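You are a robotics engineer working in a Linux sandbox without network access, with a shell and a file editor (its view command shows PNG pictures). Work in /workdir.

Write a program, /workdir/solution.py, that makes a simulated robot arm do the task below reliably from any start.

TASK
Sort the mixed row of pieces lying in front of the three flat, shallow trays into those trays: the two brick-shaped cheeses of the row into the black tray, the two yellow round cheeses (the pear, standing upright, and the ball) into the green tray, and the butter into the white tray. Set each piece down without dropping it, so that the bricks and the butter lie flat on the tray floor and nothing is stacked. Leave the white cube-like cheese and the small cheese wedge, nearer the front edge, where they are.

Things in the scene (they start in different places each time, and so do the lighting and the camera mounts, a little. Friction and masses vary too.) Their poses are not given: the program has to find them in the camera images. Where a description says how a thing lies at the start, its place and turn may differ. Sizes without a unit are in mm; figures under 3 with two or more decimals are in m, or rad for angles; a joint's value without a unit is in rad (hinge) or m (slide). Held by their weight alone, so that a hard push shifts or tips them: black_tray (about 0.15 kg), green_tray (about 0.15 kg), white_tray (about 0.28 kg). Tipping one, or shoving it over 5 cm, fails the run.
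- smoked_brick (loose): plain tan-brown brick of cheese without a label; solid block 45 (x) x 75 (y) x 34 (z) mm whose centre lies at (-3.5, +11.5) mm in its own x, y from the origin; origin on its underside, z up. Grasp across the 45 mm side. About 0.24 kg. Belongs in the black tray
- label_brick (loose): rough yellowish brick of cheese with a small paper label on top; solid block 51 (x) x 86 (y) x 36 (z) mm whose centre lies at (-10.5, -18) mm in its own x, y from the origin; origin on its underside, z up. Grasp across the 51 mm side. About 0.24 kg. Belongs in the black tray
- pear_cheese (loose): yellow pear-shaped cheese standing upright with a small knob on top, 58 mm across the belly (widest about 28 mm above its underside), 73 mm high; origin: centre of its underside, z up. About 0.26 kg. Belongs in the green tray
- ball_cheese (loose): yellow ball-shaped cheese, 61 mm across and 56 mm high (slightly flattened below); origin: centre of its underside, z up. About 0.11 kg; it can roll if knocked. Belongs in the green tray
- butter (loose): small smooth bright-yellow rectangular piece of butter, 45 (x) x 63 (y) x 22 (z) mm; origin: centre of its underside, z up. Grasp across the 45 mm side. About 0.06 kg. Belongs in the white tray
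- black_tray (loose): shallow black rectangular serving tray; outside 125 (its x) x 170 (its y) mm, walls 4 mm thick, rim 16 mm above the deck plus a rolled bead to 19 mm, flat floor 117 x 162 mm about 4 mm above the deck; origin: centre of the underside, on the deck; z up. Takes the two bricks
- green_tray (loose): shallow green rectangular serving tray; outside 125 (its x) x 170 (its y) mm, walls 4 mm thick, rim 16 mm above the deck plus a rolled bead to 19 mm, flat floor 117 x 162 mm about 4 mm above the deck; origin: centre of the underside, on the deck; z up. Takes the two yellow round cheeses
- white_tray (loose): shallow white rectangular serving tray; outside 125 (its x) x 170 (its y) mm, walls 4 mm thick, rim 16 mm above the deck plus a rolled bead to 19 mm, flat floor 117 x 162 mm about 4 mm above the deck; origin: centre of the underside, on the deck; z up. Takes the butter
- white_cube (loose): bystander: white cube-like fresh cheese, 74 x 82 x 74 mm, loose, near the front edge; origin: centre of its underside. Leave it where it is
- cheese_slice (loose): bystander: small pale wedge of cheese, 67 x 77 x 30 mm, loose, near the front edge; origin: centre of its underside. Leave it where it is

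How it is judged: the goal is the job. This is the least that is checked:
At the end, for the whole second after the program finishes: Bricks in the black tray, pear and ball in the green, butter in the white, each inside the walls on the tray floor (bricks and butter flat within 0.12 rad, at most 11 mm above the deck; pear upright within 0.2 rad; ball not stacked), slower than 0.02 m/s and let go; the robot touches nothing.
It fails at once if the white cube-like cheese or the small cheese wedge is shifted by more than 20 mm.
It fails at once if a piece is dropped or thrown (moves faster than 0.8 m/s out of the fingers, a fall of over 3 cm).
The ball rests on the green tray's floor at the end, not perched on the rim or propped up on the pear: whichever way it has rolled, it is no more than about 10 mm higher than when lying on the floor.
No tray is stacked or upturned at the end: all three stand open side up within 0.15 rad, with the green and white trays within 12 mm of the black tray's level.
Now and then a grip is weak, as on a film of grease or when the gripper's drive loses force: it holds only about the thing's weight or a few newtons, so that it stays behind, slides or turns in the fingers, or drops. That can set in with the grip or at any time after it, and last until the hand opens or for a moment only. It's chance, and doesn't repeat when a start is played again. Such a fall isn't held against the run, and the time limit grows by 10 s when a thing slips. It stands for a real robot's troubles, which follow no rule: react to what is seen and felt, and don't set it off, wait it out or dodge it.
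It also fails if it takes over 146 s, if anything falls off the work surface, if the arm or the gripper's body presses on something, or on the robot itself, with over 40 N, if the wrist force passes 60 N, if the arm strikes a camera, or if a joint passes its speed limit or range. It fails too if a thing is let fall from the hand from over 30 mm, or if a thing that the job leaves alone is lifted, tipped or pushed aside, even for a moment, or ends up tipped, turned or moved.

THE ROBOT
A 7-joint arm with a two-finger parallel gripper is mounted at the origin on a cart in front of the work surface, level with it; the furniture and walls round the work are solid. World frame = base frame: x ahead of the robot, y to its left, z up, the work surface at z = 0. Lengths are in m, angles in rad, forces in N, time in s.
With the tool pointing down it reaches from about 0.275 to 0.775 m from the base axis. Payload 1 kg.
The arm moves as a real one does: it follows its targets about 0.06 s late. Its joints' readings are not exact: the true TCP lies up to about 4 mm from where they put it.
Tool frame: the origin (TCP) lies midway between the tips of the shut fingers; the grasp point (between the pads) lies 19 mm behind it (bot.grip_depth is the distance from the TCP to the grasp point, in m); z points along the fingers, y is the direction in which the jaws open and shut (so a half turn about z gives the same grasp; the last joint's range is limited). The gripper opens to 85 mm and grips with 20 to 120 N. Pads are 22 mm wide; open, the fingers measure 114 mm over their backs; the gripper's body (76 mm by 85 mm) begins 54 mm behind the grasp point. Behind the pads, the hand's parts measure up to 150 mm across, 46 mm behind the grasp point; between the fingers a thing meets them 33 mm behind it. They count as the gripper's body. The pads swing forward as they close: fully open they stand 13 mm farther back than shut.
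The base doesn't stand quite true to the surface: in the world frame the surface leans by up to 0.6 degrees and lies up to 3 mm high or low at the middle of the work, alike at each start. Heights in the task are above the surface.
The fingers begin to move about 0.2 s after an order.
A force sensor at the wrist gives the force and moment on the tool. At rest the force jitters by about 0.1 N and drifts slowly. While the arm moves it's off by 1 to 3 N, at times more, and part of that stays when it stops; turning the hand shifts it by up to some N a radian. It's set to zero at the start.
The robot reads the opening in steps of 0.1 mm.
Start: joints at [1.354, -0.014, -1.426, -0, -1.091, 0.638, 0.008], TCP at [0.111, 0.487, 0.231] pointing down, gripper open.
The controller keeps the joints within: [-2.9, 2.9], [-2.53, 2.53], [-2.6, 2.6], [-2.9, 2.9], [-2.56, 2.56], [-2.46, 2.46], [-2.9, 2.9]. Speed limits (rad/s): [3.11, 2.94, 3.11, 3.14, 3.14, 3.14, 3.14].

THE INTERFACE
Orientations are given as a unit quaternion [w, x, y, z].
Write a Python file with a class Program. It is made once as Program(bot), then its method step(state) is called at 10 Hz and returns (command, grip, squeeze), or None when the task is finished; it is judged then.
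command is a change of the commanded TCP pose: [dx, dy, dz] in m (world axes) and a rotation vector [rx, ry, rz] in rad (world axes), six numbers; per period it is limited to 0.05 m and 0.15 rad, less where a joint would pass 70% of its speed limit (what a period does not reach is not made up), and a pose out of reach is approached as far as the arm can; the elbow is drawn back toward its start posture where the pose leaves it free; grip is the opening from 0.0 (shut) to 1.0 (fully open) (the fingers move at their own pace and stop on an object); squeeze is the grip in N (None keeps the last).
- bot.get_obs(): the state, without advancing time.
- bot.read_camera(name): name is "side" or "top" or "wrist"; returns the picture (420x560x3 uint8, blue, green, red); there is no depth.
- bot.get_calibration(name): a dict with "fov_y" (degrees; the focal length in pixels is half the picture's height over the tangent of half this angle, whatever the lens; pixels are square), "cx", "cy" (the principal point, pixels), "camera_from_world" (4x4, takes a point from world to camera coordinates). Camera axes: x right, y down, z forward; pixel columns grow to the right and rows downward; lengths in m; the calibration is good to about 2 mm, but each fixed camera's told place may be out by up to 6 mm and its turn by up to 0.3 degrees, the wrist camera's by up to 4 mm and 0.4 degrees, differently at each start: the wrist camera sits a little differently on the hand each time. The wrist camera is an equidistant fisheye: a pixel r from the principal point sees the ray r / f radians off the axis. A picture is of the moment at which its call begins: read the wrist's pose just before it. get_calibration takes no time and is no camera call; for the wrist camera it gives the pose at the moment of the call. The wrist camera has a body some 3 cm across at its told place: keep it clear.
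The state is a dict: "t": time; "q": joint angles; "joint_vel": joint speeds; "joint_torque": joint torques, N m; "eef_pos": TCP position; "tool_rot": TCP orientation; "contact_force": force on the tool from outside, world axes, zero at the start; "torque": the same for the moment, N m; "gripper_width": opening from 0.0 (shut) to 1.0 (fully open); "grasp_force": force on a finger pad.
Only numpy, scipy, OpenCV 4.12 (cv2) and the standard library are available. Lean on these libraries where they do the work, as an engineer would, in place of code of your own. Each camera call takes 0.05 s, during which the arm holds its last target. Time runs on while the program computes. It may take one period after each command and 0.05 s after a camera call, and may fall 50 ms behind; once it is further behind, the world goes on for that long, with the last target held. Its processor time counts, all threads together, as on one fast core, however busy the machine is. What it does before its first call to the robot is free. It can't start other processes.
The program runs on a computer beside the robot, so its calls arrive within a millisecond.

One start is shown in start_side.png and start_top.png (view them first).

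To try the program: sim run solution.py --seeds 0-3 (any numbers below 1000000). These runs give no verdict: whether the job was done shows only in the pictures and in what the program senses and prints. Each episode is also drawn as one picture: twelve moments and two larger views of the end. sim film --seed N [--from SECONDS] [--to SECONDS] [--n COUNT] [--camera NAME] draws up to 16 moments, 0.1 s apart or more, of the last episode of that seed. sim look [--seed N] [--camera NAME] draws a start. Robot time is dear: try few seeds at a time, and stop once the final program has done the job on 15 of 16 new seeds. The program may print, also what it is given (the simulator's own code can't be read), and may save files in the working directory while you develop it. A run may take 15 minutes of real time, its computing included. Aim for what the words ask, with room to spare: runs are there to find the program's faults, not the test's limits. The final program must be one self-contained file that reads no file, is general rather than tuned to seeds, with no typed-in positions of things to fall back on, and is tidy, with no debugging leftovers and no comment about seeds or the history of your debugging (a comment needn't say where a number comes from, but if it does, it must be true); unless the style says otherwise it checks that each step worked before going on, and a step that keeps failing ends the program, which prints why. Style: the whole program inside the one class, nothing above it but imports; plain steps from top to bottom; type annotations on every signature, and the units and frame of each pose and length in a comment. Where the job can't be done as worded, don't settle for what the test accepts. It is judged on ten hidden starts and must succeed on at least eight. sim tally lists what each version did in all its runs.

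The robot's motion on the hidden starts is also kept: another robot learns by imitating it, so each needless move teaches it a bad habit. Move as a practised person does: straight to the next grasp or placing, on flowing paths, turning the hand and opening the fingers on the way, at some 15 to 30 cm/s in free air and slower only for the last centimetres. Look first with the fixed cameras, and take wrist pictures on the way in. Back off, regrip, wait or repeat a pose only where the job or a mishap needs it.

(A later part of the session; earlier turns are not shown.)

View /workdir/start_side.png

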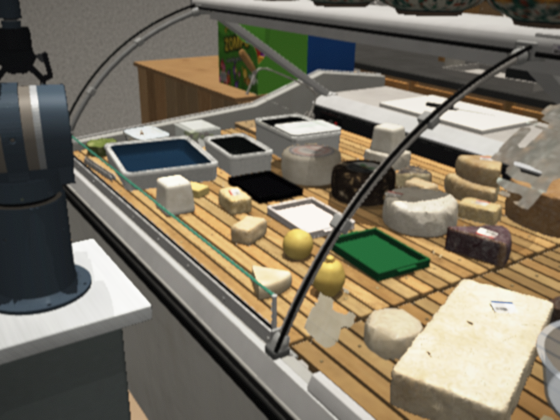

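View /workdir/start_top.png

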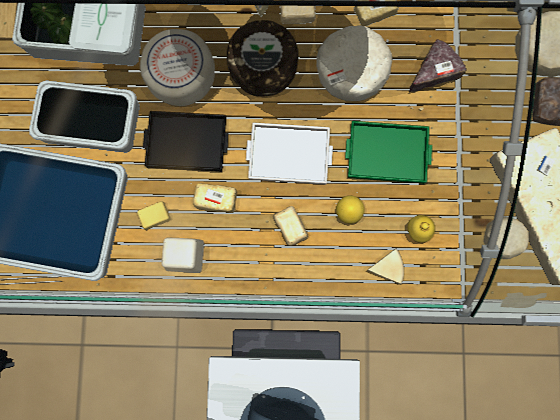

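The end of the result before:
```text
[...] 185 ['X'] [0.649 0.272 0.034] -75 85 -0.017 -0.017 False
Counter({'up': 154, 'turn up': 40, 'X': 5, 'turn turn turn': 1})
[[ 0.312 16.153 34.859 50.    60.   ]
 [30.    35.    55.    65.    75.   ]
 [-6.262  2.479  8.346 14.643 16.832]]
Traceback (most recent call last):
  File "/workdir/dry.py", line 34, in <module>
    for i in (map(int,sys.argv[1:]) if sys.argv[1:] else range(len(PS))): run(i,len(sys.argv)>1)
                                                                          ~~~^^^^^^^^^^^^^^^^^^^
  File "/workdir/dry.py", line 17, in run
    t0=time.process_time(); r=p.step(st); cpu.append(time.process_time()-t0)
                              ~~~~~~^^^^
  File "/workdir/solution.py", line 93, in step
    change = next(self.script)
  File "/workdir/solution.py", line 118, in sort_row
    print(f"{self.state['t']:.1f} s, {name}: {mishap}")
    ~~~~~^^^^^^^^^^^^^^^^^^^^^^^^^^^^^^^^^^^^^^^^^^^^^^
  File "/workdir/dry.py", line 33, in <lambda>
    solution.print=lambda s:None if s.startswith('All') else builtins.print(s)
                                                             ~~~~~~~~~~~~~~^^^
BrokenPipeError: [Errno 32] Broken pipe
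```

```bash
cd /workdir && wc solution.py && cat -n solution.py | sed -n 1,420p
```

```bash
cd /workdir && cat -n solution.py | sed -n 421,800p
```

```bash
cd /workdir && cat -n solution.py | sed -n 801,1300p; cat wrap.txt drop.txt; cat rep.py
```

```text
 1080  7717 66276 solution.py
     1	from __future__ import annotations
     2	
     3	from itertools import product
     4	from types import SimpleNamespace
     5	from typing import Any, Callable, Generator, Iterable
     6	
     7	import cv2
     8	import numpy as np
     9	from scipy.ndimage import gaussian_filter, map_coordinates
    10	from scipy.optimize import linprog
    11	from scipy.spatial.transform import Rotation
    12	
    13	
    14	class Program:
    15	    """Sorts the row of cheeses into the three trays.
    16	
    17	    Units are m, rad, s and N. A "pose" is a 4x4 matrix in the world (base) frame unless said
    18	    otherwise; a thing's own frame lies at the centre of its underside, z up. A "stance" is a hand
    19	    pose as [x, y, z of the TCP, yaw of the tool's x axis, tilt about world x, tilt about world y].
    20	    A "part" is a rounded box: (centre x, y, z, half sizes of its core x, y, z, rounding radius).
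    21	    """
    22	
    23	    TRAY_OF = {"smoked_brick": "black_tray", "label_brick": "black_tray",
    24	               "pear": "green_tray", "ball": "green_tray", "butter": "white_tray"}
    25	    TRAYS = ("green_tray", "black_tray", "white_tray")
    26	    BLOCKS = ("smoked_brick", "label_brick", "butter")
    27	    ROUND = ("pear", "ball")
    28	    MATE = {"smoked_brick": "label_brick", "label_brick": "smoked_brick", "pear": "ball", "ball": "pear"}
    29	
    30	    # Parts of each thing, m, in its own frame. A tray is its floor, four walls and two handles.
    31	    TRAY_PARTS = [(0, 0, .002, .0625, .085, .002, 0),
    32	                  (.061, 0, .0095, .0005, .083, .007, .0025), (-.061, 0, .0095, .0005, .083, .007, .0025),
    33	                  (0, .0835, .0095, .061, .0005, .007, .0025), (0, -.0835, .0095, .061, .0005, .007, .0025),
    34	                  (0, .090, .016, .026, .005, .002, 0), (0, -.090, .016, .026, .005, .002, 0)]
    35	    PARTS = {"smoked_brick": [(0, 0, .017, .0165, .0315, .011, .006)],
    36	             "label_brick": [(0, 0, .018, .0195, .037, .012, .006)],
    37	             "butter": [(0, 0, .011, .0205, .0295, .009, .002)],
    38	             "pear": [(0, 0, .029, 0, 0, 0, .029), (0, 0, .041, 0, 0, 0, .022), (0, 0, .066, 0, 0, 0, .007)],
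    39	             "ball": [(0, 0, .0265, 0, 0, 0, .0305)],
    40	             "white_cube": [(0, 0, .037, .029, .033, .029, .008)],
    41	             "wedge": [(0, 0, .015, .030, .030, .015, 0)],
    42	             "green_tray": TRAY_PARTS, "black_tray": TRAY_PARTS, "white_tray": TRAY_PARTS}
    43	    FLOOR = .004                    # m, a tray's floor above the deck
    44	    FLOOR_HALF = (.0585, .081)      # m, half sizes of that floor in the tray's frame
    45	    TIE = (.0345, .0085)            # m, the tie round the pear's knob: height above the belly's centre, radius
    46	
    47	    # Grips, m: height of the pinch above the piece's underside, and the fingertips' reach beyond it.
    48	    GRIP = {"smoked_brick": (.021, .010), "label_brick": (.022, .011), "butter": (.013, .007),
    49	            "pear": (.029, .014), "ball": (.026, .014)}
    50	    FULL_OPENING = .085             # m
    51	    SQUEEZE = 30.0                  # N
    52	
    53	    # Keep-out boxes round the counter's furniture: centre and half sizes (m, world), and yaw (rad).
    54	    FURNITURE = [((.460, .550, .030), (.125, .196, .030), -.10),    # large tub on the left
    55	                 ((.675, .445, .030), (.070, .120, .030), -.08),    # small tub on the left
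    56	                 ((.850, 0, .040), (.150, .340, .040), 0),          # display behind the trays
    57	                 ((.550, -.600, .040), (.250, .190, .040), 0),      # display beyond the side rail
    58	                 ((.265, 0, .040), (.010, 1.0, .040), 0),           # front glass
    59	                 ((.935, 0, .415), (.200, 1.0, .035), 0)]           # shelf overhead
    60	    RAIL_XZ = [(.262, 0), (.300, .087), (.365, .183), (.412, .232), (.456, .267),
    61	               (.534, .318), (.625, .367), (.740, .407)]    # m, world: the curved side rail's line
    62	    RAIL_Y, RAIL_RADIUS = -.388, .020                       # m, world
    63	    DECK_AREA = (.29, .72, -.39, .36)                       # m, world: x and y bounds of the work
    64	
    65	    WRIST = .3125                   # m, from the TCP back to the axis of the arm's sixth joint
    66	    PERIOD = .1                     # s
    67	    SPEED = .28                     # m/s, peak speed in free air
    68	    TURN_RATE = 1.3                 # rad/s, peak rate of turning the hand
    69	    LEAST_ROOM = -.008              # m, the overlap with the padded obstacle models that may still be tried
    70	    UP = np.array([0, 0, 1.0, 0, 0, 0])     # a change of stance straight up
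    71	    GOOD_FIT = .5                   # least score of an outline that is believed
    72	    TRIES = 6                       # attempts at one piece before giving up
    73	
    74	    def __init__(self, bot: Any) -> None:
    75	        self.bot = bot
    76	        self.state: dict = {}
    77	        self.poses: dict[str, np.ndarray] = {}              # where each thing is believed to be
    78	        self.seen_close: set[str] = set()                   # things measured by the wrist camera
    79	        self.strayed: set[str] = set()                      # pieces that have had to be searched for
    80	        self.failed_grasps = dict.fromkeys(self.TRAY_OF, 0)
    81	        self.camera_shift = np.zeros(3)                     # m, wrist camera frame: true - told place
    82	        self.stance = np.zeros(6)                           # the stance last commanded
    83	        self.strokes: list[SimpleNamespace] = []            # overlapping moves under way
    84	        self.opening = self.FULL_OPENING                    # m, the opening ordered
    85	        self.velocity = np.zeros(6)                         # of the commanded stance, per s
    86	        self.wood: dict[bool, np.ndarray] = {}              # the deck's colour in each camera
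    87	        self.directions = self.spread_directions(160)
    88	        self.script = self.sort_row()
    89	
    90	    def step(self, state: dict) -> tuple[np.ndarray, float, float] | None:
    91	        self.state = state
    92	        try:
    93	            change = next(self.script)
    94	        except StopIteration:
    95	            return None
    96	        except RuntimeError as reason:
    97	            print(f"Stopped at {state['t']:.1f} s: {reason}")
    98	            return None
    99	        return change, self.opening / self.FULL_OPENING, self.SQUEEZE
   100	
   101	    # ------------------------------------------------------------------ the job
   102	
   103	    def sort_row(self) -> Generator:
   104	        self.survey()
   105	        self.calibrate_wrist_camera()
   106	        self.stance = self.to_stance(self.hand_pose())
   107	        tries = dict.fromkeys(self.TRAY_OF, 0)
   108	        while waiting := self.still_to_move():
   109	            name, plan = yield from self.choose_next(waiting)
   110	            tries[name] += 1
   111	            if tries[name] > self.TRIES:
   112	                raise RuntimeError(f"{name} is not in its tray after {self.TRIES} attempts")
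   113	            mishap = ((yield from self.reach(name, plan))
   114	                      or (yield from self.grasp(name, plan))
   115	                      or (yield from self.carry(name, plan))
   116	                      or (yield from self.set_down(name, plan)))
   117	            if mishap:
   118	                print(f"{self.state['t']:.1f} s, {name}: {mishap}")
   119	                yield from self.recover(name, plan)
   120	        yield from self.follow()
   121	        print(f"All five pieces are in their trays after {self.state['t']:.1f} s")
   122	
   123	    def still_to_move(self) -> list[str]:
   124	        """The pieces that may be moved next; one that fell badly into its tray goes before its mate."""
   125	        waiting = []
   126	        for name in self.TRAY_OF:
   127	            if not self.is_sorted(name):
   128	                mate = self.MATE.get(name)
   129	                blocked = mate and self.is_sorted(mate) and np.ptp(self.free_stretch(mate)) < self.girth(name) + .02
   130	                waiting.append(mate if blocked else name)
   131	        return waiting
   132	
   133	    def choose_next(self, waiting: list[str]) -> Generator:
   134	        """Takes the nearest piece, unless it is hemmed in and another is easier."""
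   135	        distance = {name: np.linalg.norm(self.middle(name)[:2] - self.stance[:2]) for name in waiting}
   136	        plans = {}
   137	        for name in sorted(waiting, key=distance.get):
   138	            plans[name] = self.plan_transfer(name)
   139	            is_easy = plans[name].pick_room > .002 and np.hypot(*plans[name].pick[4:]) < .25
   140	            if plans[name].clearance > -.003 and (is_easy or distance[name] < .04):
   141	                return name, plans[name]
   142	            yield self.advance()
   143	        name, plan = min(plans.items(), key=lambda option: option[1].cost + 2 * distance[option[0]])
   144	        if plan.clearance < self.LEAST_ROOM:
   145	            raise RuntimeError(f"no room for the hand to move {', '.join(waiting)}")
   146	        return name, plan
   147	
   148	    def reach(self, name: str, plan: SimpleNamespace) -> Generator:
   149	        """Flies to the piece, correcting the aim from a wrist picture on the way in.
   150	
   151	        Where room is tight or the piece has strayed, the fingers feel their way over the last stretch.
   152	        """
   153	        way_in = self.way_in(plan.pick)
   154	        short = .025 if name in self.strayed or plan.pick_room < 0 else 0.0      # m
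   155	        descent = self.start_route(plan.pick + short * way_in, self.hand_spheres(plan.opening), name,
   156	                                   plan.hover - short, way_in)
   157	        yield from self.follow(lambda: self.stance[2] > self.deck(self.stance) + .05 or descent.delay < .05)
   158	        self.opening = plan.opening
   159	        yield from self.follow(lambda: descent.delay < .05)
   160	        view = self.look("wrist")
   161	        yield self.advance()
   162	        expected, plan.empty_force = self.poses[name], self.push()
   163	        if not self.measure(name, view):
   164	            return "not seen as it was expected"
   165	        plan.pick = self.shift_aim(plan.pick, expected, self.poses[name])
   166	        struck = yield from self.follow(lambda: self.push() > plan.empty_force + 8 or self.time_left() < .12)
   167	        struck = struck and self.push() > plan.empty_force + 8
   168	        if short and not struck:
   169	            swing = self.pad_setback(plan.opening) - self.pad_setback(plan.width)    # m, of the pads as they close
   170	            yield from self.follow()
   171	            touched = yield from self.creep(plan.pick[2] - swing, plan, way_in)
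   172	            shallower = self.state["eef_pos"][2] + swing + .002 - plan.pick[2] if touched else 0.0
   173	            struck = shallower > .012
   174	            self.add_stroke((plan.pick[2] + shallower - self.stance[2]) * way_in, 2 * self.PERIOD)
   175	            plan.held = self.make_pose([0, 0, shallower]) @ plan.held
   176	            plan.place = plan.place + [0, 0, shallower, 0, 0, 0]
   177	            yield from self.follow()
   178	        if struck:
   179	            self.failed_grasps[name] += 1
   180	            self.strokes = [self.stroke(.02 * way_in, .3)]
   181	            yield from self.follow()
   182	            return "the fingers met something on the way down"
   183	        return None
   184	
   185	    def grasp(self, name: str, plan: SimpleNamespace) -> Generator:
   186	        """Closes the fingers and checks that they grip firmly at the piece's width."""
   187	        self.opening = plan.width - .014        # no farther, so that they cannot snap shut over a fallen piece
   188	        for _ in range(12):
   189	            before = self.width()
   190	            yield self.advance()
   191	            if self.state["grasp_force"] > .5 and abs(self.width() - before) < .001:
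   192	                break
   193	        if abs(self.width() - plan.width) > .007:
   194	            self.failed_grasps[name] += 1
   195	            return f"the fingers closed to {self.width() * 1000:.0f} mm"
   196	        if self.state["grasp_force"] < .6 * self.SQUEEZE:
   197	            return "the grip is weak"
   198	        plan.width, plan.grip_force = self.width(), self.state["grasp_force"]
   199	        return None
   200	
   201	    def carry(self, name: str, plan: SimpleNamespace) -> Generator:
   202	        """Carries the piece to just above its place, checking the tray and the hold on the way in."""
   203	        tray, must_go_on = self.TRAY_OF[name], False
   204	        for _ in range(5):
   205	            spheres = np.vstack([self.hand_spheres(plan.width), self.piece_spheres(name, plan.held)])
   206	            descent = self.start_route(plan.place + .003 * self.UP, spheres, name, .035, self.UP)
   207	            yield from self.follow(lambda: (self.is_weak(name, plan) and not must_go_on)
   208	                                   or self.is_lost(plan) or descent.delay < .05)
   209	            if self.is_lost(plan) or (self.is_weak(name, plan) and not must_go_on):
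   210	                self.brake()
   211	                yield from self.follow(lambda: self.is_lost(plan))
   212	                if self.is_lost(plan):
   213	                    return "slipped out of the fingers"
   214	                if self.is_weak(name, plan) and (yield from self.lower_where_safe(name, plan)):
   215	                    return "put down as the grip went weak"
   216	                must_go_on = self.is_weak(name, plan)
   217	                continue
   218	            view = self.look("wrist")
   219	            yield self.advance()
   220	            expected, self.poses[name] = self.poses[tray], view.hand @ plan.held
   221	            if self.measure(tray, view):
   222	                plan.place = self.shift_aim(plan.place, expected, self.poses[tray])
   223	            if self.check_hold(name, plan, view):
   224	                self.brake()
   225	                continue
   226	            yield from self.follow(lambda: self.is_weak(name, plan) or plan.disturbed or self.push() > plan.empty_force + 6)
   227	            self.strokes = [stroke for stroke in self.strokes if stroke is not descent]
   228	            yield from self.follow(lambda: self.is_lost(plan))
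   229	            break
   230	        return "slipped out of the fingers" if self.is_lost(plan) else None
   231	
   232	    def check_hold(self, name: str, plan: SimpleNamespace, view: SimpleNamespace) -> bool:
   233	        """Notes how the piece sits in the fingers; True if the pear has turned and been given a new place."""
   234	        pose, score = self.fit(name, self.poses[name], view)
   235	        plan.disturbed |= not score > self.GOOD_FIT or np.linalg.norm(self.middle(name, pose) - self.middle(name)) > .006
   236	        if name in self.BLOCKS and not plan.disturbed:      # the pads centre it only across the jaws
   237	            along = (pose[:3, 3] - self.poses[name][:3, 3]) @ view.hand[:3, 0]
   238	            offset = self.make_pose(along * self.to_pose(plan.place)[:3, 0])
   239	            plan.held = self.make_pose([along, 0, 0]) @ plan.held
   240	            plan.place = self.shift_aim(plan.place, offset, np.eye(4))
   241	        axis = self.pear_axis(pose, view) if name == "pear" else None
   242	        if axis is None or axis @ pose[:3, 2] > np.cos(.12):
   243	            return False
   244	        self.poses[name] = self.pear_pose(self.middle(name), axis)
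   245	        plan.held, plan.disturbed = np.linalg.inv(view.hand) @ self.poses[name], True
   246	        _, place, _, room = self.best_place(name, np.linalg.inv(plan.held)[None], self.stance[None], np.zeros(1), plan.width)
   247	        if room > self.LEAST_ROOM:
   248	            plan.place = place
   249	        return room > self.LEAST_ROOM
   250	
   251	    def lower_where_safe(self, name: str, plan: SimpleNamespace) -> Generator:
   252	        """Lowers a weakly held piece straight down if it can lie flat there; returns whether it did."""
   253	        pose = self.to_pose(self.stance) @ plan.held
   254	        rest = self.settle(name, pose)
   255	        goal = self.stance + (rest[2, 3] - pose[2, 3]) * self.UP
   256	        spheres = np.vstack([self.hand_spheres(plan.width + .008), self.piece_spheres(name, plan.held)])
   257	        has_room = self.room(goal[None], spheres, self.obstacles(name))[0, :-1].min() > .002
   258	        if not (has_room and pose[2, 2] > .99) and np.linalg.norm(self.stance[:2] - plan.pick[:2]) > .008:
   259	            return False
   260	        yield from self.creep(goal[2], plan, self.UP)
   261	        return True
   262	
   263	    def set_down(self, name: str, plan: SimpleNamespace) -> Generator:
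   264	        """Lowers the piece until the tray bears it, lets go, and checks it while rising."""
   265	        yield from self.creep(plan.place[2] - .006, plan, self.UP, slow_below=plan.place[2] + .005)
   266	        if self.is_lost(plan):
   267	            return "slipped out of the fingers"
   268	        self.poses[name] = self.settle(name, self.hand_pose() @ plan.held)
   269	        yield from self.let_go(plan.width + .008, plan)
   270	        self.add_stroke(.06 * self.way_in(self.stance), .8)
   271	        for _ in range(4):
   272	            yield self.advance()
   273	        view = self.look("wrist")
   274	        yield self.advance()
   275	        if not (self.measure(name, view) and self.is_sorted(name)):
   276	            return "does not yet lie as it should in its tray"
   277	        mate = self.MATE.get(name)
   278	        if mate and self.is_sorted(mate) and self.measure(mate, view) is False:
   279	            return f"{mate} has moved"
   280	        return None
   281	
   282	    def creep(self, height: float, plan: SimpleNamespace, way_in: np.ndarray, slow_below: float = -1.0) -> Generator:
   283	        """Inches the TCP down to `height` (m, world); returns True as soon as something bears up against it."""
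   284	        for _ in range(80):
   285	            if self.push() > plan.empty_force + 4:
   286	                return True
   287	            if self.stance[2] < height + 1e-4 or self.is_lost(plan):
   288	                break
   289	            is_falling = plan.grip_force and self.state["grasp_force"] < .5
   290	            if not is_falling:
   291	                step = .001 if self.stance[2] < slow_below else .0025       # m per period
   292	                self.add_stroke(-min(step, self.stance[2] - height) * way_in, self.PERIOD)
   293	            yield self.advance()
   294	        return False
   295	
   296	    def let_go(self, opening: float, plan: SimpleNamespace) -> Generator:
   297	        """Opens the fingers to `opening` (m) and takes the arm's pressure off."""
   298	        self.opening, plan.grip_force = min(opening, self.FULL_OPENING), 0.0
   299	        if not self.strokes:
   300	            self.add_stroke(max(0.0, self.state["eef_pos"][2] - self.stance[2]) * self.UP, self.PERIOD)
   301	        for _ in range(15):
   302	            yield self.advance()
   303	            if self.width() > self.opening - .002 or (self.width() > plan.width + .003 and self.state["grasp_force"] > .5):
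   304	                return
   305	        print("The fingers do not open as far as ordered")
   306	
   307	    def recover(self, name: str, plan: SimpleNamespace) -> Generator:
   308	        """Frees the hand after a mishap and finds out where the piece, and anything it hit, now lies."""
   309	        self.brake()
   310	        if self.opening < plan.width - .004:        # still gripping: the piece may well be right below
   311	            near_pick = np.linalg.norm(self.stance[:2] - plan.pick[:2]) < .008
   312	            yield from self.let_go(plan.opening if near_pick else plan.width + .008, plan)
   313	            yield from self.follow()
   314	            below = self.poses[name] = self.settle(name, self.poses[name])
   315	            if (below[2, 2] > .995 and self.measure(name, self.look("wrist"))
   316	                    and np.linalg.norm(self.poses[name][:3, 3] - below[:3, 3]) < .005):
   317	                return
   318	        self.strayed.add(name)
   319	        # Vantage points (m, world): above where the piece was last, then higher, then above the other trays.
   320	        vantages = [np.r_[self.middle(name)[:2], height] for height in (.10, .17)]
   321	        vantages += [np.r_[self.poses[tray][:2, 3] - (.12, 0), .17] for tray in self.TRAYS]
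   322	        last = None
   323	        for _ in range(14):
   324	            yield from self.move_to_look(vantages[0])
   325	            view = self.look("wrist")
   326	            moved = [other for other in self.TRAY_OF if other != name and self.measure(other, view) is False]
   327	            seen_close = self.relocate(name, view)
   328	            if not (seen_close or self.relocate(name, self.look("top"))):
   329	                vantages.pop(0)
   330	                if not vantages:
   331	                    break
   332	                continue
   333	            at = self.middle(name)
   334	            is_below = np.linalg.norm(at[:2] - vantages[0][:2]) < .04
   335	            is_still = name in self.BLOCKS or (last is not None and np.linalg.norm(at - last) < .002)
   336	            if seen_close and is_below and is_still:
   337	                for tray in self.TRAYS:
   338	                    self.measure(tray, view)
   339	                self.strayed.update(other for other in moved if self.relocate(other, view))
   340	                self.poses[name] = self.settle(name, self.poses[name])
   341	                return
   342	            if not is_below:
   343	                vantages[0] = np.r_[at[:2], .10]
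   344	            last = at
   345	            for _ in range(2):
   346	                yield self.advance()
   347	        raise RuntimeError(f"{name} is not to be found at rest")
   348	
   349	    def move_to_look(self, vantage: np.ndarray) -> Generator:
   350	        """Brings the open, upright hand near `vantage` (m, world), keeping clear of the shelf and the rail."""
   351	        yaw = np.clip(self.stance[3], -2.0, 2.0)
   352	        xy = np.clip(vantage[:2] - .02 * np.array([np.cos(yaw), np.sin(yaw)]), (.36, -.21), (.64, .33))
   353	        goal = np.r_[xy, vantage[2], yaw, 0, 0]
   354	        if np.abs(goal - self.stance).max() > .005:
   355	            self.start_route(goal, self.hand_spheres(self.opening), "", 0.0, self.UP)
   356	            yield from self.follow(lambda: self.stance[2] > .08)
   357	            self.opening = self.FULL_OPENING
   358	            yield from self.follow()
   359	
   360	    def is_weak(self, name: str, plan: SimpleNamespace) -> bool:
   361	        """Whether the grip has lost force; also keeps track of the piece and notes any change in the grip."""
   362	        force = self.state["grasp_force"]
   363	        if force > .5:
   364	            self.poses[name] = self.hand_pose() @ plan.held
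   365	        plan.disturbed |= abs(force - plan.grip_force) > max(.15 * plan.grip_force, 6)
   366	        return force < .7 * plan.grip_force
   367	
   368	    def is_lost(self, plan: SimpleNamespace) -> bool:
   369	        """Whether the fingers, having gripped the piece, have since closed past its width."""
   370	        return plan.grip_force > 0 and self.width() < plan.width - .006
   371	
   372	    def is_sorted(self, name: str) -> bool:
   373	        """Whether the piece stands level on its tray's floor, inside the walls."""
   374	        in_tray = np.linalg.inv(self.poses[self.TRAY_OF[name]]) @ self.poses[name]
   375	        reach = np.abs(self.apply(in_tray, self.surface(self.PARTS[name][0]))[:, :2]).max(axis=0)
   376	        slack = .004 if name in self.ROUND else .002
   377	        return bool(in_tray[2, 2] > .995 and in_tray[2, 3] < self.FLOOR + .004
   378	                    and np.all(reach < np.add(self.FLOOR_HALF, slack)))
   379	
   380	    def free_stretch(self, name: str) -> tuple[float, float]:
   381	        """The longer stretch of floor (from, to; m along the tray's y) that a piece leaves in its tray."""
   382	        in_tray = np.linalg.inv(self.poses[self.TRAY_OF[name]]) @ self.poses[name]
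   383	        taken, end = self.apply(in_tray, self.surface(self.PARTS[name][0]))[:, 1], self.FLOOR_HALF[1]
   384	        return max((-end, taken.min()), (taken.max(), end), key=np.ptp)
   385	
   386	    # ------------------------------------------------------------------ planning
   387	
   388	    def plan_transfer(self, name: str) -> SimpleNamespace:
   389	        """Chooses the grip and the place with the most room and the least turning and leaning.
   390	
   391	        A shallower grip, or one across the long side, is tried only if the usual one has no room or failed.
   392	        """
   393	        piece, obstacles, plans = self.poses[name], self.obstacles(name), []
   394	        top = max(self.apply(piece, self.surface(part))[:, 2].max() for part in self.PARTS[name])
   395	        sides = (0, 1) if name in self.BLOCKS and self.girth(name, 1) < self.FULL_OPENING - .009 else (0,)
   396	        styles = list(product(sides, (0, .009)))
   397	        for side, lift in styles[self.failed_grasps[name] % len(styles):]:
   398	            width = self.girth(name, side)
   399	            opening = min(width + (.014 if lift else .020), self.FULL_OPENING)
   400	            grips, picks, cost = self.grip_options(name, side, lift)
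   401	            hover = top + .04 - picks[:, 2].mean()
   402	            room = self.room(picks, self.hand_spheres(opening), obstacles, hover)
   403	            cost += self.crowding(room).sum(axis=1) + .6 * np.abs(picks[:, 3] - self.stance[3]) + 200 * lift + side
   404	            best, place, cost, place_room = self.best_place(name, grips, picks, cost, width)
   405	            plans.append(SimpleNamespace(pick=picks[best], place=place, held=np.linalg.inv(grips[best]),
   406	                                         width=width, opening=opening, hover=hover, cost=cost, disturbed=False, grip_force=0.0,
   407	                                         empty_force=self.push(), pick_room=room[best].min(),
   408	                                         clearance=min(place_room, room[best].min())))
   409	            if plans[-1].clearance > .002:
   410	                break
   411	        return min(plans, key=lambda plan: plan.cost)
   412	
   413	    def grip_options(self, name: str, side: int, lift: float) -> tuple[np.ndarray, np.ndarray, np.ndarray]:
   414	        """Returns hand poses in the piece's frame, the stances that take them, and their costs.
   415	
   416	        The jaws span the piece's axis `side`, `lift` (m) higher than usual. A pitch about the jaws'
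   417	        axis stays with the piece; a roll is squared up by the closing pads.
   418	        """
   419	        height, depth = self.GRIP[name]
   420	        yaws, pitches, rolls = (90 - 90 * side, 270 - 90 * side), range(-24, 25, 6), (0, 4, -4, 8, -8)
```

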